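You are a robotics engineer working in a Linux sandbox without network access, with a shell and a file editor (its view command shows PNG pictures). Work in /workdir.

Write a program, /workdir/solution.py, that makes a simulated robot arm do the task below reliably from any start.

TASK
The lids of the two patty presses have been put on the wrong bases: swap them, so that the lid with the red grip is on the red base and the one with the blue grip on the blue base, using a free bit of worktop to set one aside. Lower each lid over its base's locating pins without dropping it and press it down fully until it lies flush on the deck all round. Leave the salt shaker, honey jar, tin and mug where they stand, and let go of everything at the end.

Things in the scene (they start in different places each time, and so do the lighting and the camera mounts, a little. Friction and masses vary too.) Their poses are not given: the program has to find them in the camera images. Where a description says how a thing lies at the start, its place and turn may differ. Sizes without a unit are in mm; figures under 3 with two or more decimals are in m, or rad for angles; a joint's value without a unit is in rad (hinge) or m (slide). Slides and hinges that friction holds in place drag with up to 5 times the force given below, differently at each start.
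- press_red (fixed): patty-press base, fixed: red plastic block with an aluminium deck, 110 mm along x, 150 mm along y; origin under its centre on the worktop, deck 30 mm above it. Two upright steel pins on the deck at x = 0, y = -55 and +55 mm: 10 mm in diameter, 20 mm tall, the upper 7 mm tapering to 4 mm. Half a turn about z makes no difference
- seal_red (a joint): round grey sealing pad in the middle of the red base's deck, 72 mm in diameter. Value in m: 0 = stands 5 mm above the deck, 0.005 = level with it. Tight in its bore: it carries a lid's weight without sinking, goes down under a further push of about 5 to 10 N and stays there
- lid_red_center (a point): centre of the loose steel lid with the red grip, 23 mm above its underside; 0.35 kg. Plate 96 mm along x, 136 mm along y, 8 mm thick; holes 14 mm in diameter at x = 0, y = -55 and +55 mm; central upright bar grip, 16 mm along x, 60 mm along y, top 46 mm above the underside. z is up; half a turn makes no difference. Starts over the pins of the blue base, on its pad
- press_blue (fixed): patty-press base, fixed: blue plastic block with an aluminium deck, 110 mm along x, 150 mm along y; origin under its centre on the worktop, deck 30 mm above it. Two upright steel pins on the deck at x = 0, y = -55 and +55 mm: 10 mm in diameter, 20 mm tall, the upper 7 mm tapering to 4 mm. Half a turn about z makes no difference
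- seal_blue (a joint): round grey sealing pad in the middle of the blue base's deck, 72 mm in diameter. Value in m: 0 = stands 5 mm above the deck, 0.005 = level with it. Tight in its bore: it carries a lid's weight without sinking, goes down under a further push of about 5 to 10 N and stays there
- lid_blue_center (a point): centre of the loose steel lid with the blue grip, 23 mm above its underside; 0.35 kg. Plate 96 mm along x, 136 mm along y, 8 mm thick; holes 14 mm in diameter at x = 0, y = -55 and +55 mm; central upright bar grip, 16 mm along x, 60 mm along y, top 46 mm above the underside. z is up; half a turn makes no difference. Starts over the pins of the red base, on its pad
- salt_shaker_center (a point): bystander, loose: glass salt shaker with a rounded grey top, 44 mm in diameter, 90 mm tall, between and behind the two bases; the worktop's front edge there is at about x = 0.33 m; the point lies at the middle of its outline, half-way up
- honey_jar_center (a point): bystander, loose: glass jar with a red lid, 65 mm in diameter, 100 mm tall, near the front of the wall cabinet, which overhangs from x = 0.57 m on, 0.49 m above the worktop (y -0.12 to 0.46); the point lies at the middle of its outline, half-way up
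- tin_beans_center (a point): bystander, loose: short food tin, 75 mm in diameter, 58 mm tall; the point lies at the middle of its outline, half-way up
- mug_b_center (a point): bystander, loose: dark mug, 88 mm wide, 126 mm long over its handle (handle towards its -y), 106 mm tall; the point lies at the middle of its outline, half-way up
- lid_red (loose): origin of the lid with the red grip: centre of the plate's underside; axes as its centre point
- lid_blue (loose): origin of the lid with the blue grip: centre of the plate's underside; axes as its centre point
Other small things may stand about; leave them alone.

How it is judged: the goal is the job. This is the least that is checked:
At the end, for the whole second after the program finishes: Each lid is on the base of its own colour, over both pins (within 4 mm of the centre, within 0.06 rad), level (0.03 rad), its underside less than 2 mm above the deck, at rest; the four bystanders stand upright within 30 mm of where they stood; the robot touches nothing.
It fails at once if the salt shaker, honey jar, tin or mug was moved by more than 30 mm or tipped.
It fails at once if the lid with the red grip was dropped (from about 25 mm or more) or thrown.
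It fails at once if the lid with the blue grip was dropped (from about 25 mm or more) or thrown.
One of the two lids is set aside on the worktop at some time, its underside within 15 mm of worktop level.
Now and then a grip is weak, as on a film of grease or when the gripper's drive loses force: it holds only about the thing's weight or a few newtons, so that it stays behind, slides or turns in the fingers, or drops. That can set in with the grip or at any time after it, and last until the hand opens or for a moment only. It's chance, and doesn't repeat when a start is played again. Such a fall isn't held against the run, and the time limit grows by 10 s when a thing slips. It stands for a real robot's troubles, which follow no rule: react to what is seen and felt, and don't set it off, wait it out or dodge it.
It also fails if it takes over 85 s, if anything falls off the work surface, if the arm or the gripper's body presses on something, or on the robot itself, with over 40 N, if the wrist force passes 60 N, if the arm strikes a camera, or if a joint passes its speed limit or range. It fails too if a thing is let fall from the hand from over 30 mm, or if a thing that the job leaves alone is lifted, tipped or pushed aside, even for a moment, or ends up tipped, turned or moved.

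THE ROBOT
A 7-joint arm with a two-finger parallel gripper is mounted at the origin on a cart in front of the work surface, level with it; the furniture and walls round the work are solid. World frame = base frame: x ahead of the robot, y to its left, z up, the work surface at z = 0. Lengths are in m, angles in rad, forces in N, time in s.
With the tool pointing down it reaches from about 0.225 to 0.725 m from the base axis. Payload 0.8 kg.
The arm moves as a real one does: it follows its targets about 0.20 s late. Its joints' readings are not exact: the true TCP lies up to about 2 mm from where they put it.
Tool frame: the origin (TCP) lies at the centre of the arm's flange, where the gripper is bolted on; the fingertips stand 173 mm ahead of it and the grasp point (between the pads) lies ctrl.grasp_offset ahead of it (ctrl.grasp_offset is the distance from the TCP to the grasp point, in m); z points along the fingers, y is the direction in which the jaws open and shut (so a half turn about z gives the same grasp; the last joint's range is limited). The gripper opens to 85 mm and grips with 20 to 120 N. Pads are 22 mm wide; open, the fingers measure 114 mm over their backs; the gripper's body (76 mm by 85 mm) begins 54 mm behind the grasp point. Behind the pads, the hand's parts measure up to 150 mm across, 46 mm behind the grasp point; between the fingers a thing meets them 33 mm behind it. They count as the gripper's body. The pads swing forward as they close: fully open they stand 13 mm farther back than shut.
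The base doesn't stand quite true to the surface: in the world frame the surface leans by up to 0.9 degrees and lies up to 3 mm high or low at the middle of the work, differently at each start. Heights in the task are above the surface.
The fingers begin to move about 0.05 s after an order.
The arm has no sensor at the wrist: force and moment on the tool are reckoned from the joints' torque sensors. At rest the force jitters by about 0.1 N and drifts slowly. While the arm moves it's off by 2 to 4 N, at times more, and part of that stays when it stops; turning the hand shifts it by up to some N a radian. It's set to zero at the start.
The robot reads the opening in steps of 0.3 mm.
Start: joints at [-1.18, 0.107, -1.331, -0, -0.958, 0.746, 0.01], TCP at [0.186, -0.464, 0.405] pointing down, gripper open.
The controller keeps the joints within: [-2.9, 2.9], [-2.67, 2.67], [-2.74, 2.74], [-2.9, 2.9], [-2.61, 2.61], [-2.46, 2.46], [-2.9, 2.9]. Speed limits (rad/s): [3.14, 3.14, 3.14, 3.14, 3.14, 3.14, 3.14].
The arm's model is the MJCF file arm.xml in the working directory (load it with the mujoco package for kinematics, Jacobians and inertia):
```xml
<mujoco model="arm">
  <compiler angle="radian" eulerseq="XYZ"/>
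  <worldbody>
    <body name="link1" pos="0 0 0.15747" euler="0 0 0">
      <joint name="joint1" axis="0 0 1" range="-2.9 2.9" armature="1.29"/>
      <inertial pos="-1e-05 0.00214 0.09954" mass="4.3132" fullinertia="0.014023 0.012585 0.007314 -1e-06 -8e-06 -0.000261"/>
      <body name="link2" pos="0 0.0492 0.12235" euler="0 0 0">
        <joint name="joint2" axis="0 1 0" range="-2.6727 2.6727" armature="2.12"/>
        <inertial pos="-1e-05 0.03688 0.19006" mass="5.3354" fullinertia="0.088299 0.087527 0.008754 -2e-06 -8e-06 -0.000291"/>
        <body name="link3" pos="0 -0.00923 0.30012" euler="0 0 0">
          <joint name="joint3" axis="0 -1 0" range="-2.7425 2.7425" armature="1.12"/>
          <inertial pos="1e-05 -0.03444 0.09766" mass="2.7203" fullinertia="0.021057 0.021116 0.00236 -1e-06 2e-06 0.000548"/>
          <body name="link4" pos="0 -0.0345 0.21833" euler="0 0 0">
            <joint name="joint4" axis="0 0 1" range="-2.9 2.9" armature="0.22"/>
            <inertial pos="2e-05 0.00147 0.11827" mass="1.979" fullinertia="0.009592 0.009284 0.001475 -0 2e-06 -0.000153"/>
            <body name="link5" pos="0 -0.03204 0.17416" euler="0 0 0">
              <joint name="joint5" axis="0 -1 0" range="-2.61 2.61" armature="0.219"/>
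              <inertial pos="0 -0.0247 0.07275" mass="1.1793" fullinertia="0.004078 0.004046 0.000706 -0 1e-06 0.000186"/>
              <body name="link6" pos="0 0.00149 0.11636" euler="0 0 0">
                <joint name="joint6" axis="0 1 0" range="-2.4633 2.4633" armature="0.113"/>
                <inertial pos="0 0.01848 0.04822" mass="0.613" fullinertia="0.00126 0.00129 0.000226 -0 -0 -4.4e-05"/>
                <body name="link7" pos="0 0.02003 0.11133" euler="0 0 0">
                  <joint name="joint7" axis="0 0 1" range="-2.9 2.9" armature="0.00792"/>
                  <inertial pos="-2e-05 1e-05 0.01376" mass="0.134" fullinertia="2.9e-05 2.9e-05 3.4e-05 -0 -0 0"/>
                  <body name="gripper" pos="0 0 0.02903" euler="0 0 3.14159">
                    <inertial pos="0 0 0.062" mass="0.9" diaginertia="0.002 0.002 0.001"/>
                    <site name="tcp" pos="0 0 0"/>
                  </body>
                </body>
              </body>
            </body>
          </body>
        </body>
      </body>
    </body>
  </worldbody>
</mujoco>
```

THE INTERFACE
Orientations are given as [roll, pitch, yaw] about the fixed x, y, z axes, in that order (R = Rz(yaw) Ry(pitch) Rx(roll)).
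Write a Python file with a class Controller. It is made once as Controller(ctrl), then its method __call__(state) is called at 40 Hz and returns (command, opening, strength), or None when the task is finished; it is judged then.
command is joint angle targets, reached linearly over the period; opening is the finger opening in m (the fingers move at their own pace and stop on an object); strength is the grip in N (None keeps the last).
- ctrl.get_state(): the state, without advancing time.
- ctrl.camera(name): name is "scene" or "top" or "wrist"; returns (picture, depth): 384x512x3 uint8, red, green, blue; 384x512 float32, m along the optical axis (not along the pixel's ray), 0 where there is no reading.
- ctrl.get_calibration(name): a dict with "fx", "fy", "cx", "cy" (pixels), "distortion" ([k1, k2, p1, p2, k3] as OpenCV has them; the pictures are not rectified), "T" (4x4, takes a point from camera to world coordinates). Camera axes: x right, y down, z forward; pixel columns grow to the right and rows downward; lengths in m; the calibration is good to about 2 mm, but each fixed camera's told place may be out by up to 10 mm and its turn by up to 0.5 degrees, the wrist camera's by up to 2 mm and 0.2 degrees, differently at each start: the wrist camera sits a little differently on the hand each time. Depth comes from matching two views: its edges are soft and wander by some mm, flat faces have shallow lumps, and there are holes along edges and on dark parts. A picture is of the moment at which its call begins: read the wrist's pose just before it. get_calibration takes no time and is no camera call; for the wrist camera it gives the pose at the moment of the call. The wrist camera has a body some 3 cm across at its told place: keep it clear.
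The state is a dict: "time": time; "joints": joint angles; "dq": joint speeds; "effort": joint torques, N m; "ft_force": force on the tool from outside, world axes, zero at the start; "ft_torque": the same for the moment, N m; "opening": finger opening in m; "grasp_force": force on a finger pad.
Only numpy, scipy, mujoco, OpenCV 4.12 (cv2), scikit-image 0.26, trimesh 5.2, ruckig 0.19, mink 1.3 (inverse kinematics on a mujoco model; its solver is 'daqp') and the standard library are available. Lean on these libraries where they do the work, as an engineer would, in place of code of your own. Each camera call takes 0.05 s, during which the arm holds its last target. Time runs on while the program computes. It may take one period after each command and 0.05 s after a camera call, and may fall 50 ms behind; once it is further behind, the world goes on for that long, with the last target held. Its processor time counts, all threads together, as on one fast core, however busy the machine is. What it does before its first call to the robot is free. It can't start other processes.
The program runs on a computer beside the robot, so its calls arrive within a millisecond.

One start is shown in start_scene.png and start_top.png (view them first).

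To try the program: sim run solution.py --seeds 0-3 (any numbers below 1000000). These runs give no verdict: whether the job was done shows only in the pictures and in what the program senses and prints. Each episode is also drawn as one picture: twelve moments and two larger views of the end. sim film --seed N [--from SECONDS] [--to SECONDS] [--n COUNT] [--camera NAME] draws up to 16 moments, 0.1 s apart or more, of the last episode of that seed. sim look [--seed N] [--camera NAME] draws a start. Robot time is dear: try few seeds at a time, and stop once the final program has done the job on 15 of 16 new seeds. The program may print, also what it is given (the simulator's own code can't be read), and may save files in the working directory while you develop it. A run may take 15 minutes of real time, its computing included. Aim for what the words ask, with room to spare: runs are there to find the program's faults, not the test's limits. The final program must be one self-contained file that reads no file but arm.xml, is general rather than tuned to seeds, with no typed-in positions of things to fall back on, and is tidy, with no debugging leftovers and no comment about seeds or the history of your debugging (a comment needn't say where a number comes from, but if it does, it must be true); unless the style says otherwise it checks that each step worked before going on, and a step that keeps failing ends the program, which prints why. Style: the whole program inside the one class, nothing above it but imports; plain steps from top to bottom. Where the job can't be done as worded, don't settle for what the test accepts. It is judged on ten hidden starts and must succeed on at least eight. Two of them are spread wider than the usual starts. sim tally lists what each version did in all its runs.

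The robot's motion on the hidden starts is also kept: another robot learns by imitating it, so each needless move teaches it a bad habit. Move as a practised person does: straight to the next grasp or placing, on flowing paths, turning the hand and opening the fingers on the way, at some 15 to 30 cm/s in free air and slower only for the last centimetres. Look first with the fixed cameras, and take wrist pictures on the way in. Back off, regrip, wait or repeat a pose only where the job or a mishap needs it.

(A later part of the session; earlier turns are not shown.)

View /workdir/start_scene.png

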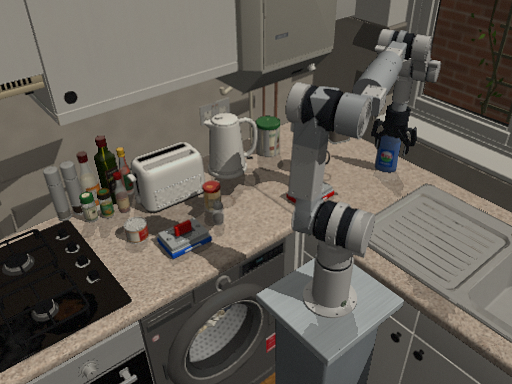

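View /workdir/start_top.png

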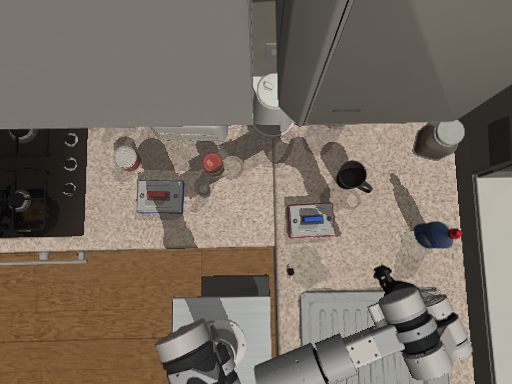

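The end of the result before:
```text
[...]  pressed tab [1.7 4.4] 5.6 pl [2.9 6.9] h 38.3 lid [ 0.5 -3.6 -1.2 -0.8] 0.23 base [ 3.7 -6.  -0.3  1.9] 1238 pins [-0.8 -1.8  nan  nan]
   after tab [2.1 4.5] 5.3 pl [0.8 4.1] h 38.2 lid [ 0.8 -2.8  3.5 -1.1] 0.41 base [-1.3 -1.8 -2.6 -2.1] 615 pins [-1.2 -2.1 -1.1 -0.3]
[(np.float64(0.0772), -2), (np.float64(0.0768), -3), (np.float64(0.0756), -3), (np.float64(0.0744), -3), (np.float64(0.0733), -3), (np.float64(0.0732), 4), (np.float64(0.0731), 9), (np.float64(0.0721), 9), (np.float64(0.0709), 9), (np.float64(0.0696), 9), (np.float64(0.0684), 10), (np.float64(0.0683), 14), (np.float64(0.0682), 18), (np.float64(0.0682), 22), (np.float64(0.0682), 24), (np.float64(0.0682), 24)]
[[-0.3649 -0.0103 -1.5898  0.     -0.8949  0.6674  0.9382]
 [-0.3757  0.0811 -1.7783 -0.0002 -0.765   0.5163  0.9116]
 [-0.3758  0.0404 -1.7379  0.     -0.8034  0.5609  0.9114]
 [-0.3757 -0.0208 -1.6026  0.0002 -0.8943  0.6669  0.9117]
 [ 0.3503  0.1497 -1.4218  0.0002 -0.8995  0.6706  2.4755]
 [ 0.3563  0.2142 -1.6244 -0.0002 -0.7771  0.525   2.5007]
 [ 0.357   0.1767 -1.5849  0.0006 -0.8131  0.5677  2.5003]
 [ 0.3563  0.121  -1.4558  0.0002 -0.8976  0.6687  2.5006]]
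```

```bash
cd /workdir; cat > solution.py <<'E'
import itertools
from types import SimpleNamespace

import cv2
import mink
import mujoco
import numpy as np
import ruckig
from scipy.optimize import least_squares
from scipy.spatial.transform import Rotation


class Controller:
    """Swaps the lids of two patty presses and presses each one flush.

    The steps are generators that yield one command per period. A frame is a 4x4 matrix, a pose is
    [x, y, z, yaw, pitch, roll]. The hand's frame lies at the grasp point and has the axes of a lid
    held in it: x across the jaws, y along the grip, z up. Heights are above the worktop.
    """

    # The things (m).
    PLATE_HALF = np.array([0.048, 0.068])
    PLATE_TOP = 0.008
    GRIP_TOP = 0.046
    DECK = 0.030
    PIN_Y = 0.055
    PIN_TOP = 0.050
    PIN_PLAY = 0.002

    # The motion (m, m/s, N).
    PERIOD = 0.025
    GRASP_HEIGHT = 0.033     # grasp point above the lid's underside
    TRAVEL_HEIGHT = 0.150    # empty hand: above the bystanders, with the wrist below the wall cabinet
    CARRY_HEIGHT = 0.070     # least height of a carried lid's underside
    MAX_X = 0.53             # keeps the wrist in front of the wall cabinet
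    FAST, NEAR, SLOW = 0.28, 0.15, 0.035
    OPEN = 0.045
    STRENGTH = 80.0
    PRESS_FORCES = (24.0, 34.0, 43.0, 50.0)
    ATTEMPTS = 5

    # The map of the worktop.
    CELL = 0.005
    MAP_ORIGIN = np.array([0.15, -0.70])
    MAP_SHAPE = (120, 280)

    class Mishap(Exception):
        """A step went wrong and may be tried again."""

    class GiveUp(Exception):
        """The job can't be finished."""

    def __init__(self, ctrl):
        model = mujoco.MjModel.from_xml_path("arm.xml")
        model.jnt_range *= 0.995
        self.commanded = mink.Configuration(model)
        self.measured = mink.Configuration(model)
        self.limits = [mink.ConfigurationLimit(model)]
        self.tool_task = mink.FrameTask("tcp", "site", position_cost=1.0, orientation_cost=1.0)
        self.posture_task = mink.PostureTask(model, cost=[1e-5, 1e-5, 1e-5, 1e-5, 1e-3, 2e-3, 1e-5])
        self.random = np.random.default_rng(0)

        self.ctrl = ctrl
        self.hand_in_tool = np.array([[0, 1, 0, 0], [1, 0, 0, 0], [0, 0, -1, ctrl.grasp_offset], [0, 0, 0, 1.0]])
        self.sense(ctrl.get_state())
        self.commanded.update(self.state["joints"])
        self.posture_task.set_target(self.state["joints"])
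        self.start = self.pose_of(self.hand)
        self.goal = self.start.copy()    # the hand's pose once all strokes have run out
        self.strokes = []
        self.clock = self.state["time"]
        self.opening = self.state["opening"]

        self.rays = {}
        self.worktop = np.zeros(3)       # z = a x + b y + c
        self.lids = {}                   # colour -> frame under the plate's centre
        self.bases = {}                  # colour -> frame of a lid that lies flush on it
        self.in_hand = None              # frame of the held lid in the hand's frame
        self.free_force = np.zeros(3)    # force reading when nothing touches
        self.steps = self.swap_lids()

    def __call__(self, state):
        self.sense(state)
        try:
            return next(self.steps, None)
        except self.GiveUp as reason:
            print(f"Giving up: {reason}")
            return None

    # ------------------------------------------------------------------ the job

    def swap_lids(self):
        first, second = self.survey()
        yield from self.transfer(first, onto_base=False)
        yield from self.transfer(second, onto_base=True)
        yield from self.transfer(first, onto_base=True)
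        yield from self.run_until(lambda: not self.strokes)
        print("Both lids lie flush on their own bases.")

    def survey(self):
        """Finds the lids from above and returns their colours, the one nearer the hand first."""
        for camera in ("top", "scene"):
            view = self.capture(camera)
            if camera == "top":
                self.fit_worktop(view, (0.03, 0.015, 0.008, 0.005))
                self.overview = view
            for colour in {"red", "blue"} - set(self.lids):
                lid = self.find_lid(view, colour)
                if lid is not None:
                    self.lids[colour] = self.on_worktop(lid[:2, 3], self.yaw_of(lid), self.height(lid[:3, 3]))
            if len(self.lids) == 2:
                break
        else:
            raise self.GiveUp("the fixed cameras don't show both lids")
        order = sorted(self.lids, key=lambda colour: np.linalg.norm(self.lids[colour][:2, 3] - self.start[:2]))

        # A lid can be gripped either way round: take the ways that turn the hand least.
        def turning(pair):
            near, far = (self.pose_of(lid)[3] for lid in pair)
            return abs(near - self.start[3]) + 3 * abs(far - near)

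        ways = [[lid for lid in (self.lids[c], self.half_turned(self.lids[c])) if self.wrist_allows(lid)] for c in order]
        self.lids = dict(zip(order, min(itertools.product(*ways), key=turning)))
        self.first_seen = {colour: lid[:2, 3].copy() for colour, lid in self.lids.items()}
        return order

    def transfer(self, colour, onto_base):
        """Takes a lid to its own base or to a free bit of worktop, trying again after a mishap."""
        for _ in range(self.ATTEMPTS):
            try:
                if self.in_hand is None:
                    yield from self.reach(colour)
                    yield from self.grip(colour)
                if onto_base:
                    if not self.is_on_pins(colour):
                        yield from self.carry(colour, self.bases[colour], self.PIN_TOP - self.DECK + 0.008)
                    yield from self.press(colour)
                else:
                    yield from self.carry(colour, self.free_spot(colour), 0.006)
                    yield from self.set_down(colour)
                yield from self.release()
                yield from self.withdraw(colour)
                if not (self.is_flush(colour) if onto_base else self.is_on_worktop(colour)):
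                    raise self.Mishap("it doesn't lie where it was put")
                return
            except self.Mishap as mishap:
                print(f"{self.state['time']:.1f} s, {colour} lid: {mishap}")
                yield from self.recover(colour)
                if not onto_base and self.in_hand is None and self.is_on_worktop(colour):
                    return
        raise self.GiveUp(f"the {colour} lid could not be placed in {self.ATTEMPTS} attempts")

    def reach(self, colour):
        """Brings the open fingers round a lid's grip, correcting with wrist pictures on the way in."""
        self.opening = self.OPEN
        grasp = self.grasp_pose(colour)
        if self.distance_to(grasp) > 0.008 or abs(self.goal[3] - grasp[3]) > 0.1:
            hover = self.grasp_pose(colour, above=0.057)
            travel = self.at_height(hover, max(self.TRAVEL_HEIGHT, self.height(hover)))
            if self.height(self.hand[:3, 3]) < self.TRAVEL_HEIGHT - 0.01:
                self.move(self.at_height(self.goal, self.TRAVEL_HEIGHT), self.FAST)
                yield from self.run_until(lambda: self.height(self.hand[:3, 3]) > 0.085)
            stroke = self.move(travel, self.FAST)
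            yield from self.run_until(lambda: stroke.left < 0.05)
            self.move(hover, self.NEAR)
            yield from self.run_until(lambda: self.distance_to(hover) < 0.03)

            views = [(yield from self.look_for(colour))]
            self.move(self.grasp_pose(colour, above=0.057), self.NEAR)
            self.move(self.grasp_pose(colour), self.NEAR)
            yield from self.run_for(0.25)
            views.append((yield from self.look_for(colour)))
            other = self.other(colour)
            if other not in self.bases:
                self.bases[other] = self.locate_base(views, self.lids[colour])
                self.first_view = views[0]
        self.move(self.grasp_pose(colour), self.NEAR)
        yield from self.run_until(lambda: np.linalg.norm(self.hand[:3, 3] - self.goal[:3]) < 0.008)

    def grip(self, colour):
        self.opening = 0.0
        yield from self.run_until(lambda: self.state["grasp_force"] > 0.6 * self.STRENGTH, timeout=0.9)
        if self.state["grasp_force"] < 0.6 * self.STRENGTH or not 0.012 < self.state["opening"] < 0.020:
            yield from self.open_fingers()
            raise self.Mishap("no firm grip")
        self.in_hand = np.linalg.inv(self.hand) @ self.lids[colour]
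        self.free_force = self.state["ft_force"].copy()

    def carry(self, colour, target, clearance):
        """Lifts the held lid and carries it to `clearance` above the target frame, watching it for slips."""
        bow, height, first_height = self.plan_carry(colour, target)
        yield from self.lift(colour, height, first_height)
        cruise = target @ self.raised(height - self.height(target[:3, 3]))
        stroke = self.move(self.holding_pose(cruise), self.FAST, bow)
        while True:
            next_look = self.clock + 0.6
            yield from self.run_until(lambda: stroke.left < 0.05 or (self.clock > next_look and stroke.left > 0.11),
                                      self.check_carry)
            self.look_at_held(colour)
            self.move(self.holding_pose(cruise), self.NEAR)
            if stroke.left < 0.05:
                break
        stroke = self.move(self.holding_pose(target @ self.raised(clearance)), self.NEAR)
        yield from self.run_until(lambda: self.time_left() < 0.1, self.check_carry)

    def lift(self, colour, height, first_height):
        """Lifts straight up until the lid may move off; one that slides in the fingers is put back."""
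        rest, hold = self.lowest(self.lids[colour]), self.in_hand[2, 3]
        self.move(self.goal + [0, 0, max(height - rest, 0.0), 0, 0, 0], self.NEAR)
        yield from self.run_until(lambda: self.lowest(self.hand @ self.in_hand) > min(rest + 0.012, first_height - 0.005),
                                  self.check_carry)
        self.look_at_held(colour)
        if hold - self.in_hand[2, 3] > 0.005:
            self.halt()
            self.move(self.pose_of(self.hand) - [0, 0, self.lowest(self.lids[colour]) - rest, 0, 0, 0], self.NEAR)
            yield from self.run_until(lambda: not self.strokes)
            yield from self.run_for(0.15)
            yield from self.open_fingers()
            raise self.Mishap("it slid in the fingers as it was lifted")
        yield from self.run_until(lambda: self.lowest(self.hand @ self.in_hand) > first_height - 0.022, self.check_carry)

    def set_down(self, colour):
        yield from self.push(4.0, 0.0)
        self.look_at_held(colour)
        if self.lowest(self.lids[colour]) > 0.002:
            yield from self.push(8.0, 0.0)
            self.look_at_held(colour)
        if not self.is_on_worktop(colour):
            raise self.Mishap("it met something above the worktop")

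    def press(self, colour):
        """Lowers the lid over the pins and presses, harder each time, until it is seen to lie flush."""
        for force in self.PRESS_FORCES:
            yield from self.push(force, self.DECK)
            self.look_at_held(colour)
            if self.is_flush(colour):
                return
            if not self.is_on_pins(colour):
                raise self.Mishap("it caught on the pins")
        raise self.Mishap("it won't go down flush")

    def push(self, force, floor):
        """Goes down until the lid bears on something with `force`; gently while it is well above `floor`."""
        if self.lowest(self.hand @ self.in_hand) > floor + 0.008:
            self.free_force = self.state["ft_force"].copy()
        down, speed = -self.on_worktop(self.goal[:2], 0.0, 0.0)[:3, 2], 0.0
        while True:
            load = self.state["ft_force"][2] - self.free_force[2]
            gap = self.lowest(self.hand @ self.in_hand) - floor
            wanted = force if gap < 0.007 else 10.0
            if load > wanted:
                return
            if gap < -0.012:
                raise self.Mishap("it meets no resistance")
            limit = self.SLOW if gap > 0.007 else min(self.SLOW, 0.008 + 0.0012 * (wanted - load))
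            speed = min(speed + 0.3 * self.PERIOD, limit)
            self.goal[:3] += down * speed * self.PERIOD
            yield self.command()
            self.check_held()

    def release(self):
        """Takes the load off the arm first, so that the hand doesn't spring down as the fingers open."""
        self.move(self.pose_of(self.hand), self.NEAR)
        yield from self.run_until(lambda: self.state["ft_force"][2] - self.free_force[2] < 10.0, timeout=0.6)
        yield from self.open_fingers()

    def open_fingers(self):
        self.opening, self.in_hand = self.OPEN, None
        yield from self.run_until(lambda: self.state["opening"] > 0.022, timeout=1.0)

    def withdraw(self, colour):
        """Starts the hand on its way up and looks at the lid it has let go of."""
        start = self.hand[2, 3]
        self.move(self.at_height(self.goal, self.TRAVEL_HEIGHT), self.FAST)
        yield from self.run_until(lambda: self.hand[2, 3] > start + 0.010)
        yield from self.look_for(colour)

    def recover(self, colour):
        """Stops and finds out where the lid is: in the hand, under it, or somewhere else."""
        self.halt()
        if self.in_hand is not None:
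            self.move(self.pose_of(self.hand), self.FAST)
            if self.state["opening"] > 0.012:
                yield from self.run_for(0.3)
            if self.state["opening"] > 0.012 and self.look(colour) is not None:
                self.in_hand = np.linalg.inv(self.hand) @ self.lids[colour]
                return
            self.opening, self.in_hand = self.OPEN, None
        elif self.look(colour) is not None:
            return

        overhead = self.at_height(self.goal * [1, 1, 1, 1, 0, 0], self.TRAVEL_HEIGHT + 0.01)
        for pose, cameras in ((overhead, ("wrist", "top", "scene")), (self.start, ("top", "scene"))):
            self.move(pose, self.FAST)
            yield from self.run_until(lambda: not self.strokes)
            yield from self.run_for(0.2)
            for camera in cameras:
                lid = self.find_lid(self.capture(camera), colour)
                if lid is not None:
                    if lid[:3, 1] @ self.hand[:3, 1] < 0:
                        lid = self.half_turned(lid)
                    self.lids[colour] = lid if self.wrist_allows(lid) else self.half_turned(lid)
                    return
        raise self.GiveUp(f"the {colour} lid is nowhere to be seen with its grip up")

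    # ------------------------------------------------------------------ checks

    def check_held(self):
        if self.state["opening"] < 0.010:
            raise self.Mishap("it slipped out of the fingers")

    def check_carry(self):
        self.check_held()
        if np.linalg.norm(self.state["ft_force"] - self.free_force) > 22.0:
            raise self.Mishap("it bumped into something")

    def is_on_worktop(self, colour):
        return self.corner_heights(self.lids[colour]).max() < 0.005

    def is_on_pins(self, colour):
        lid = np.linalg.inv(self.bases[colour]) @ self.lids[colour]
        return np.linalg.norm(lid[:2, 3]) < 0.005 and abs(lid[1, 0]) < 0.07 and lid[2, 3] < 0.012

    def is_flush(self, colour):
        lid = self.lids[colour]
        return (self.is_on_pins(colour) and self.height(lid[:3, 3]) < self.DECK + 0.0007
                and self.corner_heights(lid).max() < self.DECK + 0.0015)

    # ------------------------------------------------------------------ planning

    def map_worktop(self, colour):
        """Grids the heights seen from above, shifted to agree with the wrist camera, and the free cells."""
        shift = self.bases[self.other(colour)][:2, 3] - self.first_seen[colour]
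        heights = cv2.medianBlur(self.height(self.overview.points).astype(np.float32), 3)
        overhead = cv2.dilate(np.uint8(self.overview.valid & (heights > 0.21)), np.ones((9, 9))) > 0
        usable = self.overview.valid & ~overhead
        grid = self.grid_of(self.overview.points[usable][:, :2] + shift, heights[usable])
        grid = np.where(grid > -1, grid, cv2.medianBlur(grid, 5))

        # The wrist camera shows small things that the lumps in the view from above may hide.
        view = self.first_view
        heights = cv2.medianBlur(self.height(view.points).astype(np.float32), 5)
        low = view.valid & (cv2.dilate(heights, np.ones((9, 9))) < 0.04)
        self.free = (abs(grid) < 0.008) & (self.grid_of(view.points[low][::2, :2], heights[low][::2]) < 0.0035)
        self.heights = grid
        self.cells = np.stack(np.indices(self.MAP_SHAPE), -1) * self.CELL + self.MAP_ORIGIN

        self.presses = [self.bases[self.other(colour)], self.raised(0.0, shift) @ self.lids[self.other(colour)]]
        self.lids[self.other(colour)] = self.presses[1]
        standing = grid > 0.04
        for press in self.presses:
            standing &= (abs((self.cells - press[:2, 3]) @ press[:2, :2]) > self.PLATE_HALF + 0.012).any(-1)
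        self.bystanders = np.c_[self.cells[standing], grid[standing]][::3]
        self.over_worktop = cv2.erode(cv2.morphologyEx(np.uint8(grid > -0.02), cv2.MORPH_CLOSE, np.ones((13, 13))),
                                      np.ones((9, 9))) > 0

    def grid_of(self, xy, heights):
        """The greatest height in each cell of the map, -1 where nothing was seen."""
        cells = np.round((xy - self.MAP_ORIGIN) / self.CELL).astype(int)
        inside = ((cells >= 0) & (cells < self.MAP_SHAPE)).all(1)
        grid = np.full(self.MAP_SHAPE, -1.0, np.float32)
        np.maximum.at(grid, tuple(cells[inside].T), heights[inside])
        return grid

    def free_spot(self, colour):
        """The frame on the worktop nearest both presses with room for the lid and the hand."""
        if not hasattr(self, "free"):
            self.map_worktop(colour)
        poses = [self.pose_of(press) for press in self.presses]
        radius = np.linalg.norm(self.cells, axis=-1)
        cost = sum(np.linalg.norm(self.cells - pose[:2], axis=-1) for pose in poses)
        cost[(radius < 0.32) | (radius > 0.64) | (self.cells[..., 0] > self.MAX_X)] = np.inf
        offsets = (np.stack(np.indices((41, 41)), -1) - 20) * self.CELL
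        middle = (poses[0][3] + poses[1][3]) / 2
        for margin in (0.018, 0.008):
            room = cv2.distanceTransform(np.uint8(self.free), cv2.DIST_L2, 5) * self.CELL > margin
            for taller, extra in ((0.06, 0.025), (0.12, 0.06)):
                room &= cv2.distanceTransform(np.uint8(self.heights < taller), cv2.DIST_L2, 5) * self.CELL > margin + extra
            spots = []
            for yaw in middle + np.array([0.0, -0.3, 0.3, -0.6, 0.6]):
                turn = Rotation.from_euler("z", yaw).as_matrix()[:2, :2]
                footprint = np.uint8((abs(offsets @ turn) <= self.PLATE_HALF).all(-1))
                costs = np.where(cv2.erode(np.uint8(room), footprint, borderValue=0) > 0, cost, np.inf)
                cell = np.unravel_index(costs.argmin(), costs.shape)
                spot = self.on_worktop(self.cells[cell], yaw, 0.0)
                if np.isfinite(costs[cell]) and self.wrist_allows(spot):
                    spots.append((costs[cell] + 0.05 * sum(abs(yaw - pose[3]) for pose in poses), spot))
            if spots:
                return min(spots, key=lambda item: item[0])[1]
        raise self.GiveUp("there is no free bit of worktop for a lid")

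    def plan_carry(self, colour, target):
        """Chooses a short, low path that keeps the lid over the worktop and, if it can, off the bystanders.

        Returns the path's sideways bow, the height to carry at and the height needed on setting off.
        """
        start, end = self.pose_of(self.lids[colour]), self.pose_of(target)
        other = self.lids[self.other(colour)]
        grip = other[:3, 3] + self.GRIP_TOP * other[:3, 2] + np.outer(np.linspace(-0.03, 0.03, 5), other[:3, 1])
        things = np.r_[self.bystanders, np.c_[grip[:, :2], self.height(grip)]]
        things = things[np.linalg.norm(things[:, :2] - (start[:2] + end[:2]) / 2, axis=1)
                        < np.linalg.norm(end[:2] - start[:2]) / 2 + 0.25]
        share = np.linspace(0, 1, 21)[:, None]
        line = start + share * (end - start)
        cos, sin = np.cos(line[:, 3:4]), np.sin(line[:, 3:4])
        side = np.array([start[1] - end[1], end[0] - start[0]])
        plans = []
        for bend in (0.0, -0.08, 0.08, -0.16, 0.16, -0.24, 0.24, -0.32, 0.32):
            path = line[:, :2] + 4 * share * (1 - share) * bend * side
            if bend and (path[:, 0].max() > self.MAX_X or np.linalg.norm(path, axis=1).min() < 0.3):
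                continue
            dx, dy = things[:, 0] - path[:, :1], things[:, 1] - path[:, 1:]
            under = ((abs(cos * dx + sin * dy) < self.PLATE_HALF[0] + 0.018)
                     & (abs(cos * dy - sin * dx) < self.PLATE_HALF[1] + 0.018))
            needed = np.maximum((under * things[:, 2]).max(1, initial=0.0) + 0.022, self.CARRY_HEIGHT)
            cells = np.clip(np.round((path - self.MAP_ORIGIN) / self.CELL).astype(int), 0, np.subtract(self.MAP_SHAPE, 1))
            risky = under.any(1) | ~self.over_worktop[tuple(cells.T)]
            along = np.r_[0, np.cumsum(np.linalg.norm(np.diff(path, axis=0), axis=1))]
            cost = along[-1] * (1 + 1.5 * risky.mean()) + 2 * needed.max()
            plans.append((cost, bend * side, needed.max(), needed[along < 0.07].max()))
        return min(plans, key=lambda plan: plan[0])[1:]

    # ------------------------------------------------------------------ seeing

    def capture(self, camera):
        """Takes a picture and puts its pixels into the world frame."""
        self.sense(self.ctrl.get_state())
        lens = self.ctrl.get_calibration(camera)
        picture, depth = self.ctrl.camera(camera)
        if camera not in self.rays:
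            matrix = np.array([[lens["fx"], 0, lens["cx"]], [0, lens["fy"], lens["cy"]], [0, 0, 1]])
            pixels = np.dstack(np.indices(depth.shape, np.float32)[::-1])
            flat = cv2.undistortPoints(pixels.reshape(-1, 1, 2), matrix, np.asarray(lens["distortion"]))
            self.rays[camera] = np.dstack([flat.reshape(pixels.shape), np.ones_like(depth)])
        points = cv2.transform(self.rays[camera] * depth[..., None], lens["T"][:3])
        return SimpleNamespace(picture=picture, points=points, valid=depth > 0, eye=lens["T"][:3, 3],
                               focal=lens["fx"], noise=0.0015 if camera == "wrist" else 0.004)

    def look(self, colour):
        """Measures the worktop and a lid with the wrist camera. Returns the view, or None if the lid isn't seen."""
        view = self.capture("wrist")
        self.fit_worktop(view, (0.02, 0.007, 0.003, 0.0015))
        lid = self.find_lid(view, colour)
        if lid is not None:
            expected = self.lids[colour] if self.in_hand is None else self.hand
            lid = self.fit_plate(view, lid if lid[:3, 1] @ expected[:3, 1] > 0 else self.half_turned(lid))
        if lid is None:
            return None
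        self.lids[colour] = lid
        return view

    def look_for(self, colour):
        for _ in range(3):
            view = self.look(colour)
            if view is not None:
                return view
            yield from self.run_for(0.1)
        raise self.Mishap("the wrist camera doesn't show it")

    def look_at_held(self, colour):
        """Measures how the lid sits in the hand; without a clear picture the last measurement stands."""
        if self.look(colour) is not None:
            self.in_hand = np.linalg.inv(self.hand) @ self.lids[colour]
            if self.in_hand[2, 3] < -self.GRIP_TOP - 0.018:
                raise self.Mishap("it slipped out of the fingers")
        self.lids[colour] = self.hand @ self.in_hand

    def fit_worktop(self, view, tolerances):
        points = view.points[::5, ::5][view.valid[::5, ::5]]
        radius = np.linalg.norm(points[:, :2], axis=1)
        plane = self.fit_plane(points[(points[:, 0] > 0.22) & (radius > 0.28) & (radius < 0.7)], self.worktop, tolerances)
        if plane is not None:
            self.worktop = plane

    @staticmethod
    def fit_plane(points, plane, tolerances):
        """Refits z = a x + b y + c to the points within each tolerance in turn; None if there are too few."""
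        terms = np.c_[points[:, :2], np.ones(len(points))]
        for tolerance in tolerances:
            near = abs(terms @ plane - points[:, 2]) < tolerance
            if near.sum() < 150:
                return None
            plane = np.linalg.lstsq(terms[near], points[near, 2], rcond=None)[0]
        return plane

    def find_lid(self, view, colour):
        """The rough frame of a lid: a bar of its colour that stands on a plate. None if there is none."""
        red, green, blue = cv2.split(view.picture.astype(np.float32))
        if colour == "red":
            coloured = red > 1.6 * np.maximum(green, blue) + 8
        else:
            coloured = (blue > 1.5 * red + 8) & (blue > 1.2 * green + 4)
        heights = self.height(view.points)
        coloured &= ~view.valid | ((heights > self.DECK + 0.005) & (heights < 0.22))
        _, labels, boxes, _ = cv2.connectedComponentsWithStats(np.uint8(coloured))
        best, least_error = None, 0.03
        for label in 1 + np.flatnonzero(boxes[1:, 4] > 30):
            left, top, width, tall, _ = boxes[label]
            box = np.s_[top:top + tall, left:left + width]
            bar = view.points[box][(labels[box] == label) & view.valid[box]]
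            if len(bar) < 25:
                continue
            centre = bar.mean(0)
            pixel = np.linalg.norm(centre - view.eye) / view.focal
            if not 2.5e-4 < len(bar) * pixel ** 2 < 45e-4 or not 0.22 < np.linalg.norm(centre[:2]) < 0.72:
                continue
            bar = bar[::1 + len(bar) // 300]

            # The plate: the plane through most points round the bar, at the right distance below its top.
            rim, step = int(0.05 / pixel), 1 + int(0.002 / pixel)
            box = np.s_[max(top - rim, 0):top + tall + rim:step, max(left - rim, 0):left + width + rim:step]
            around = view.points[box][view.valid[box] & ~coloured[box]]
            around = around[(np.linalg.norm(around - centre, axis=1) < 0.062) & (around[:, 2] < centre[2])]
            if len(around) < 60:
                continue
            a, b, c = around[self.random.integers(len(around), size=(3, 80))]
            normals = np.cross(b - a, c - a)
            normals *= np.sign(normals[:, 2:]) / (np.linalg.norm(normals, axis=1, keepdims=True) + 1e-12)
            levels = (normals * a).sum(1)
            rises = np.percentile(bar @ normals.T - levels, 85, axis=0)
            on_plane = abs(around @ normals.T - levels) < view.noise
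            support = on_plane.mean(0) * (normals[:, 2] > 0.75) * (abs(rises - self.GRIP_TOP + self.PLATE_TOP) < 0.008)
            if support.max() < 0.3:
                continue
            plate = around[on_plane[:, support.argmax()]]
            normal = np.linalg.eigh(np.cov(plate.T))[1][:, 0]
            normal *= np.sign(normal[2])

            rise = (bar - plate.mean(0)) @ normal
            outline = (bar - np.outer(rise + self.PLATE_TOP, normal))[rise > 0.022]
            if len(outline) < 15:
                continue
            spread, axes = np.linalg.eigh(np.cov(outline.T))
            error = abs(np.sqrt(12 * abs(spread[1:])) - [0.016, 0.060]).sum()
            if error < least_error:
                best, least_error = np.eye(4), error
                best[:3] = np.c_[np.cross(axes[:, 2], normal), axes[:, 2], normal, outline.mean(0)]
        return best

    def fit_plate(self, view, lid):
        """Refines a lid's frame from the top face and the outline of its plate. None if they don't fit."""
        local = cv2.transform(view.points, np.linalg.inv(lid)[:3])
        face = local[::2, ::2][view.valid[::2, ::2]]
        face = face[(abs(abs(face[:, 0]) - 0.030) < 0.012) & (abs(face[:, 1]) < 0.06)]
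        plane = self.fit_plane(face, np.array([0, 0, self.PLATE_TOP]), (0.003, 0.001))
        if plane is None:
            return None
        lid = lid @ self.frame_of([0, 0, plane[2] - self.PLATE_TOP, 0, -plane[0], plane[1]])

        # Outline pixels border on something lower; those next to the fingers or the grip don't count.
        to_lid = np.linalg.inv(lid)
        local = cv2.transform(view.points, to_lid[:3])
        x, y, rise = cv2.split(local)
        rise -= self.PLATE_TOP
        near = (abs(x) < self.PLATE_HALF[0] + 0.015) & (abs(y) < self.PLATE_HALF[1] + 0.02)
        plate = cv2.morphologyEx(np.uint8(view.valid & near & (abs(rise) < 0.003)), cv2.MORPH_CLOSE, np.ones((3, 3)))
        lower = cv2.dilate(np.uint8(view.valid & (rise < -0.004)), np.ones((5, 5))) > 0
        higher = cv2.dilate(np.uint8(view.valid & (rise > 0.004)), np.ones((7, 7))) > 0
        contours = cv2.findContours(plate, cv2.RETR_EXTERNAL, cv2.CHAIN_APPROX_NONE)[0]
        columns, rows = max(contours, key=cv2.contourArea)[:, 0].T
        edge = local[rows, columns][(lower & ~higher & view.valid)[rows, columns]]
        if len(edge) < 60:
            return None
        eye = to_lid[:3, :3] @ view.eye + to_lid[:3, 3]
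        edge = (eye + (edge - eye) * (self.PLATE_TOP - eye[2]) / (edge[:, 2:] - eye[2]))[:, :2]

        def outside(fit):
            cos, sin = np.cos(fit[2]), np.sin(fit[2])
            return abs((edge - fit[:2]) @ [[cos, -sin], [sin, cos]]) - self.PLATE_HALF + 0.0012    # soft edges erode

        fit = np.zeros(3)
        for loss in ("soft_l1", "cauchy"):
            fit = least_squares(lambda f: outside(f).max(1), fit, loss=loss, f_scale=0.001, x_scale=[1, 1, 15],
                                xtol=1e-3, ftol=1e-3, max_nfev=25).x
        on_sides = abs(outside(fit)) < 0.0015
        if on_sides.sum(0).min() < 20 or on_sides.any(1).mean() < 0.6:
            return None
        return lid @ self.frame_of([fit[0], fit[1], 0, fit[2], 0, 0])

    def locate_base(self, views, lid):
        """The frame of the base under a lid, from the pins' tips that stand out of the lid's holes."""
        offsets = {1: [], -1: []}
        for view in views:
            local = cv2.transform(view.points, np.linalg.inv(lid)[:3])
            rise = (local[..., 2] - self.PLATE_TOP) * view.valid
            tips = local[(rise > 0.0025) & (cv2.dilate(rise, np.ones((5, 5))) < 0.010)][:, :2]
            for end, seen in offsets.items():
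                tip = tips - [0, end * self.PIN_Y]
                tip = tip[np.linalg.norm(tip, axis=1) < 0.008]
                if len(tip) >= 4:
                    seen.append(tip.mean(0))
        near, far = (np.clip(np.mean(seen or [[0, 0]], axis=0), -self.PIN_PLAY, self.PIN_PLAY)
                     for seen in offsets.values())
        centre = lid @ [(near[0] + far[0]) / 2, near[1], 0, 1]
        return self.on_worktop(centre[:2], self.yaw_of(lid) + (far[0] - near[0]) / (2 * self.PIN_Y), self.DECK)

    # ------------------------------------------------------------------ moving

    def sense(self, state):
        self.state = state
        self.measured.update(state["joints"])
        self.hand = self.measured.get_transform_frame_to_world("tcp", "site").as_matrix() @ self.hand_in_tool

    def move(self, goal, speed, bow=(0.0, 0.0)):
        """Starts a smooth stroke to a new goal pose. Strokes add up, so overlapping ones round the corners."""
        change, self.goal = goal - self.goal, np.array(goal, float)
        length = max(np.hypot(np.linalg.norm(change[:3]), 2.5 * np.linalg.norm(bow)), 0.2 * abs(change[3:]).max(), 1e-5)
        request, profile = ruckig.InputParameter(1), ruckig.Trajectory(1)
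        request.target_position, request.max_velocity = [length], [speed]
        request.max_acceleration, request.max_jerk = [0.8], [5.0]
        ruckig.Ruckig(1).calculate(request, profile)
        stroke = SimpleNamespace(profile=profile, change=change, bow=np.r_[bow, 0, 0, 0, 0], length=length,
                                 left=length, time=0.0)
        self.strokes.append(stroke)
        return stroke

    def target_pose(self):
        pose = self.goal.copy()
        for stroke in self.strokes:
            share = stroke.left / stroke.length
            pose += 4 * share * (1 - share) * stroke.bow - share * stroke.change
        return pose

    def halt(self):
        self.goal, self.strokes = self.target_pose(), []

    def time_left(self):
        return max((stroke.profile.duration - stroke.time for stroke in self.strokes), default=0.0)

    def command(self):
        """Advances the strokes by a period, catching up on the time that pictures took, and solves for the joints."""
        behind = np.clip(self.state["time"] - self.clock, 0.0, 2 * self.PERIOD)
        step = self.PERIOD + min(behind, self.PERIOD / 2)
        self.clock = self.state["time"] - behind + step
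        for stroke in self.strokes:
            stroke.time = min(stroke.time + step, stroke.profile.duration)
            stroke.left = stroke.length - stroke.profile.at_time(stroke.time)[0][0]
        self.strokes = [stroke for stroke in self.strokes if stroke.time < stroke.profile.duration]
        tool = self.frame_of(self.target_pose()) @ np.linalg.inv(self.hand_in_tool)
        self.tool_task.set_target(mink.SE3.from_matrix(tool))
        for _ in range(2):
            change = mink.solve_ik(self.commanded, [self.tool_task, self.posture_task], 1.0, "daqp",
                                   damping=1e-6, limits=self.limits)
            self.commanded.integrate_inplace(change, 1.0)
        return self.commanded.q, self.opening, self.STRENGTH

    def run_until(self, done, check=None, timeout=None):
        """Runs the strokes until `done()`, or `timeout` passes. Without one, an arm that lags far behind is a mishap."""
        end = self.state["time"] + (self.time_left() + 1.5 if timeout is None else timeout)
        while not done():
            if self.state["time"] > end:
                if timeout is None:
                    raise self.Mishap("the arm doesn't get to its target")
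                return
            yield self.command()
            if check:
                check()

    def run_for(self, seconds):
        yield from self.run_until(lambda: False, timeout=seconds)

    # ------------------------------------------------------------------ geometry

    @staticmethod
    def other(colour):
        return "blue" if colour == "red" else "red"

    @staticmethod
    def frame_of(pose):
        frame = np.eye(4)
        frame[:3] = np.c_[Rotation.from_euler("ZYX", pose[3:]).as_matrix(), pose[:3]]
        return frame

    @staticmethod
    def yaw_of(frame):
        return np.arctan2(frame[1, 0], frame[0, 0])

    @staticmethod
    def neutral_yaw(frame):
        """The hand's yaw at that place with the last joint at zero."""
        return np.arctan2(frame[1, 3], frame[0, 3]) - np.pi / 2

    def pose_of(self, frame):
        """The frame's pose, with the yaw counted so that it follows the last joint without a jump."""
        yaw, pitch, roll = Rotation.from_matrix(frame[:3, :3]).as_euler("ZYX")
        yaw -= 2 * np.pi * np.round((yaw - self.neutral_yaw(frame)) / (2 * np.pi))
        return np.r_[frame[:3, 3], yaw, pitch, roll]

    def wrist_allows(self, frame):
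        return abs(self.pose_of(frame)[3] - self.neutral_yaw(frame)) < 2.78

    @staticmethod
    def half_turned(frame):
        return frame @ np.diag([-1, -1, 1, 1])

    def raised(self, height, shift=(0.0, 0.0)):
        return self.frame_of([*shift, height, 0, 0, 0])

    def height(self, points):
        a, b, c = self.worktop.tolist()
        return points[..., 2] - a * points[..., 0] - b * points[..., 1] - c

    def at_height(self, pose, height):
        return pose + [0, 0, height - self.height(pose), 0, 0, 0]

    def on_worktop(self, xy, yaw, height):
        """A frame parallel to the worktop."""
        a, b, c = self.worktop
        return self.frame_of([*xy, a * xy[0] + b * xy[1] + c + height, 0, -a, b]) @ self.frame_of([0, 0, 0, yaw, 0, 0])

    def corner_heights(self, lid):
        corners = self.PLATE_HALF * [[1, 1], [1, -1], [-1, 1], [-1, -1]]
        return self.height(lid[:3, 3] + corners @ lid[:3, :2].T)

    def lowest(self, lid):
        return self.corner_heights(lid).min()

    def grasp_pose(self, colour, above=0.0):
        return self.pose_of(self.lids[colour] @ self.raised(self.GRASP_HEIGHT + above))

    def holding_pose(self, lid):
        """The hand's pose that puts the held lid at the given frame."""
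        return self.pose_of(lid @ np.linalg.inv(self.in_hand))

    def distance_to(self, pose):
        return np.linalg.norm(self.hand[:2, 3] - pose[:2])
E
cat > dev/wrap.py <<'E'
# builds dev/dbg.py = solution + logging subclass
import sys
src=open('/workdir/solution.py').read().replace('class Controller:','class Base:')
src+='''
import pickle,time
class Controller(Base):
    def __init__(s,ctrl):
        s.log=[];s.views=[];s.ev=[];s.tag='';super().__init__(ctrl)
    def capture(s,cam):
        v=super().capture(cam); s.last=(cam,s.state['time'],v.picture,v.points.astype('f4'),v.valid,v.eye,v.focal,v.noise,s.hand.copy(),s.worktop.copy()); s.views.append(s.last); return v
    def look(s,c):
        t=time.process_time(); v=super().look(c); L=s.lids[c]; h=np.linalg.inv(s.hand)@L
        e=Rotation.from_matrix(h[:3,:3]).as_euler('ZYX')
        txt='%.2f look %s %s %s cpu %.0f inhand %s rot %s h %.1f..%.1f F %s'%(s.state['time'],s.tag,c,'ok' if v else 'NONE',(time.process_time()-t)*1e3,(h[:3,3]*1e3).round(1),e.round(3),s.lowest(L)*1e3,s.corner_heights(L).max()*1e3,(s.state['ft_force']-s.free_force).round(1))
        if c in s.bases and s.tag in('press','withdraw') and s.height(L[:3,3])>.02:
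            b=np.linalg.inv(s.bases[c])@L; txt+=' onbase %s %.3f'%((b[:3,3]*1e3).round(1),b[1,0])
        s.ev.append(txt)
        if v is None: print(txt)
        return v
    def plan_carry(s,c,t):
        r=super().plan_carry(c,t); s.ev.append('plan %s %s -> %s %s'%(c,s.pose_of(s.lids[c])[:4].round(3),s.pose_of(t)[:4].round(3),[np.round(x,3) for x in r])); return r
    def __call__(s,st):
        t=time.process_time()
        r=super().__call__(st)
        s.log.append(dict(st,tag=s.tag,cmd=s.target_pose(),pose=s.pose_of(s.hand),cpu=time.process_time()-t))
        if r is None:
            n='/workdir/data/run_%d'%time.time_ns(); print(n)
            open(n+'.txt','w').write('\\n'.join(s.ev)+'\\n')
            pickle.dump(dict(log=s.log,views=s.views,free=getattr(s,'free',None),heights=getattr(s,'heights',None)),open(n+'.pkl','wb'))
        return r
def tagged(n):
    f=getattr(Base,n)
    def g(s,*a,**k):
        o=s.tag;s.tag=n
        try: return (yield from f(s,*a,**k))
        finally: s.tag=o
    setattr(Controller,n,g)
for n in 'reach grip carry lift set_down press release withdraw recover'.split(): tagged(n)
'''
if len(sys.argv)>1: src+=open(sys.argv[1]).read()
open('/workdir/dev/dbg.py','w').write(src)
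E
cat > dev/off.py <<'E'
import pickle,glob,numpy as np,sys,time
sys.path.insert(0,'.'); from solution import Controller
np.set_printoptions(precision=4,suppress=True,linewidth=200)
class Fake:
    grasp_offset=.1547
    def __init__(s,d): s.d=d
    def get_state(s): return s.d['state']
    def get_calibration(s,n): return s.d[n][0]
    def camera(s,n): return s.d[n][1:]
for f in sorted(glob.glob('data/cap*')):
    c=Controller(Fake(pickle.load(open(f,'rb'))));t=time.process_time();o=c.survey();t=time.process_time()-t
    v=c.capture('scene');sc=[c.find_lid(v,k) for k in o]
    print(o,[c.pose_of(c.lids[k])[:4] for k in o],round(t,3),[None if x is None else x[:3,3] for x in sc])
for f in sorted(glob.glob('data/e1*')):
    log,pics=pickle.load(open(f,'rb'))
    for n,(tag,K,im,z,pose,st) in enumerate(pics):
        c.ctrl.d.update(wrist=(K,im,z),state=st);col=['blue','red'][(n//8+('3890276' in f))%2];c.sense(st);c.lids[col]=c.hand
        t=time.process_time();v=c.look(col);print(tag,v is not None,c.pose_of(c.lids[col]),round(time.process_time()-t,3))
E
OMP_NUM_THREADS=1 python dev/off.py
```

```text
['red', 'blue'] [array([ 0.4849, -0.1306,  0.0357, -3.5917]), array([ 0.4937,  0.1813,  0.0391, -3.6872])] 0.09 [array([ 0.4749, -0.1186,  0.0249]), array([0.479 , 0.191 , 0.0312])]
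['red', 'blue'] [array([ 0.4317, -0.1693,  0.0426, -2.9063]), array([ 0.4819,  0.1683,  0.0445, -3.8088])] 0.066 [array([ 0.4126, -0.1707,  0.0281]), array([0.4588, 0.1713, 0.0368])]
['blue', 'red'] [array([ 0.4947, -0.1671,  0.0399, -3.0874]), array([ 0.4741,  0.2774,  0.038 , -3.5687])] 0.06 [array([ 0.5004, -0.1566,  0.0431]), array([0.4763, 0.2876, 0.0395])]
['blue', 'red'] [array([ 0.4813, -0.1715,  0.0331, -2.5889]), array([ 0.5013,  0.2277,  0.0337, -3.3563])] 0.131 [array([ 0.4886, -0.1745,  0.0301]), array([0.5153, 0.2228, 0.024 ])]
['red', 'blue'] [array([ 0.421 , -0.1373,  0.0373, -3.3614]), array([ 0.4365,  0.1032,  0.0379, -3.2596])] 0.151 [array([ 0.4295, -0.1242,  0.0479]), array([0.4453, 0.1154, 0.0488])]
['blue', 'red'] [array([ 0.4735, -0.2131,  0.0275, -3.3666]), array([ 0.4757,  0.2191,  0.0333, -3.6975])] 0.104 [array([ 0.4783, -0.2005,  0.0401]), array([0.4778, 0.2266, 0.0414])]
['blue', 'red'] [array([ 0.4684, -0.1586,  0.0357, -3.5044]), array([ 0.4728,  0.1879,  0.0398, -2.7958])] 0.128 [array([ 0.4537, -0.1513,  0.0297]), array([0.462 , 0.1961, 0.0333])]
['red', 'blue'] [array([ 0.3749, -0.2073,  0.0361, -3.5037]), array([ 0.4344,  0.2002,  0.0336, -3.5937])] 0.136 [array([0.596 , 0.2734, 0.0013]), array([0.4347, 0.2035, 0.0426])]
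['blue', 'red'] [array([ 0.4684, -0.1586,  0.0357, -3.5044]), array([ 0.4728,  0.1879,  0.0398, -2.7958])] 0.138 [array([ 0.4537, -0.1513,  0.0297]), array([0.462 , 0.1961, 0.0333])]
['red', 'blue'] [array([ 0.421 , -0.1373,  0.0373, -3.3614]), array([ 0.4365,  0.1032,  0.0379, -3.2596])] 0.137 [array([ 0.4295, -0.1242,  0.0479]), array([0.4453, 0.1154, 0.0488])]
['blue', 'red'] [array([ 0.4735, -0.2131,  0.0275, -3.3666]), array([ 0.4757,  0.2191,  0.0333, -3.6975])] 0.114 [array([ 0.4783, -0.2005,  0.0401]), array([0.4778, 0.2266, 0.0414])]
['red', 'blue'] [array([ 0.3749, -0.2073,  0.0361, -3.5037]), array([ 0.4344,  0.2002,  0.0336, -3.5937])] 0.125 [array([0.596 , 0.2734, 0.0013]), array([0.4347, 0.2035, 0.0426])]
['red', 'blue'] [array([ 0.4094, -0.368 ,  0.0333, -2.6653]), array([ 0.4502,  0.2269,  0.0371, -3.6351])] 0.121 [None, array([0.4492, 0.2255, 0.0402])]
['red', 'blue'] [array([ 0.4618, -0.2011,  0.0378, -3.3095]), array([ 0.4299,  0.2515,  0.0395, -2.8049])] 0.138 [array([0.5649, 0.188 , 0.0031]), array([0.4393, 0.2507, 0.0428])]
['blue', 'red'] [array([ 0.3621, -0.2995,  0.0382, -2.8136]), array([ 0.4956,  0.2368,  0.0358, -2.7004])] 0.11 [None, array([0.4816, 0.2419, 0.0316])]
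['red', 'blue'] [array([ 0.414 , -0.0892,  0.0296, -3.6606]), array([ 0.4416,  0.1952,  0.0297, -3.6252])] 0.126 [array([ 0.42  , -0.0833,  0.0304]), array([0.446 , 0.2   , 0.0251])]
['blue', 'red'] [array([ 0.456 , -0.1926,  0.0394, -0.2339]), array([ 0.4785,  0.3258,  0.0459, -0.641 ])] 0.098 [None, array([0.4607, 0.3228, 0.0451])]
['blue', 'red'] [array([ 0.4934, -0.1042,  0.0349, -2.6719]), array([ 0.3995,  0.2742,  0.033 , -2.8671])] 0.126 [array([ 0.5025, -0.1052,  0.0335]), array([0.4062, 0.2725, 0.0319])]
['blue', 'red'] [array([ 0.3897, -0.3379,  0.0282, -3.5994]), array([ 0.4642,  0.2884,  0.0283, -3.5651])] 0.13 [None, array([ 0.573 ,  0.2475, -0.0001])]
['red', 'blue'] [array([ 0.4427, -0.3039,  0.0344, -3.3634]), array([ 0.4672,  0.2489,  0.0433, -3.663 ])] 0.137 [None, array([0.4608, 0.2395, 0.0297])]
moving True [ 0.4851 -0.1855  0.0356 -2.6085 -0.0147 -0.0072] 0.044
h190 True [ 0.4861 -0.1856  0.0358 -2.6098 -0.0134 -0.0069] 0.024
h140 True [ 0.4865 -0.1854  0.0358 -2.6022 -0.0145 -0.0057] 0.023
low True [ 0.4872 -0.1855  0.0357 -2.6052 -0.0143 -0.0064] 0.025
closed True [ 0.4874 -0.1854  0.0359 -2.5994 -0.008  -0.0094] 0.025
held True [ 0.4879 -0.1849  0.0661 -2.6014  0.      0.0014] 0.025
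pressed True [ 0.4873 -0.1852  0.0308 -2.5974 -0.0135 -0.0092] 0.026
after True [ 0.4866 -0.1855  0.0308 -2.5977 -0.0135 -0.0063] 0.024
moving True [ 0.5075  0.2169  0.035  -3.2483 -0.0131  0.0058] 0.024
h190 True [ 0.5075  0.2179  0.0352 -3.2457 -0.0119  0.0034] 0.023
h140 True [ 0.5077  0.2179  0.0352 -3.2489 -0.0113  0.0033] 0.025
low True [ 0.5077  0.2175  0.0351 -3.2466 -0.0128  0.0042] 0.024
closed True [ 0.5084  0.2174  0.0352 -3.2427 -0.0061  0.0026] 0.026
held True [ 0.5082  0.2175  0.0696 -3.2439 -0.0047  0.0025] 0.026
pressed True [ 0.5088  0.2174  0.0302 -3.2415 -0.012   0.0008] 0.026
after True [ 0.5096  0.2176  0.0301 -3.2475 -0.0111  0.0041] 0.023
moving True [ 0.4224 -0.1706  0.0375 -2.8564  0.0033 -0.0082] 0.024
h190 True [ 0.4226 -0.1705  0.0376 -2.8562  0.0022 -0.0072] 0.028
h140 True [ 0.4227 -0.1703  0.0378 -2.847   0.0014 -0.0083] 0.025
low True [ 0.4236 -0.1703  0.038  -2.8615  0.0017 -0.0081] 0.025
closed True [ 0.4226 -0.1708  0.038  -2.8574  0.0019 -0.0107] 0.028
held True [ 0.4217 -0.1702  0.0724 -2.8575  0.0011 -0.0107] 0.024
pressed True [ 0.4239 -0.1716  0.0331 -2.8545  0.0017 -0.0112] 0.026
after True [ 0.4237 -0.1715  0.0326 -2.8551  0.0008 -0.0056] 0.023
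moving True [ 0.4717  0.172   0.0402 -3.7182 -0.0009 -0.0058] 0.024
h190 True [ 0.4727  0.1727  0.0405 -3.718   0.0002 -0.0048] 0.024
h140 True [ 0.4723  0.173   0.0406 -3.7088 -0.0004 -0.0049] 0.025
low True [ 0.4721  0.1726  0.0408 -3.7198 -0.0003 -0.0045] 0.026
closed True [ 0.4721  0.1727  0.0409 -3.7159  0.0026 -0.0075] 0.027
held True [ 0.4709  0.1736  0.0753 -3.7135  0.001  -0.0069] 0.027
pressed True [ 0.4726  0.1729  0.036  -3.7153 -0.0009 -0.0083] 0.027
after True [ 0.4721  0.1727  0.0355 -3.7113 -0.001  -0.0042] 0.022
```

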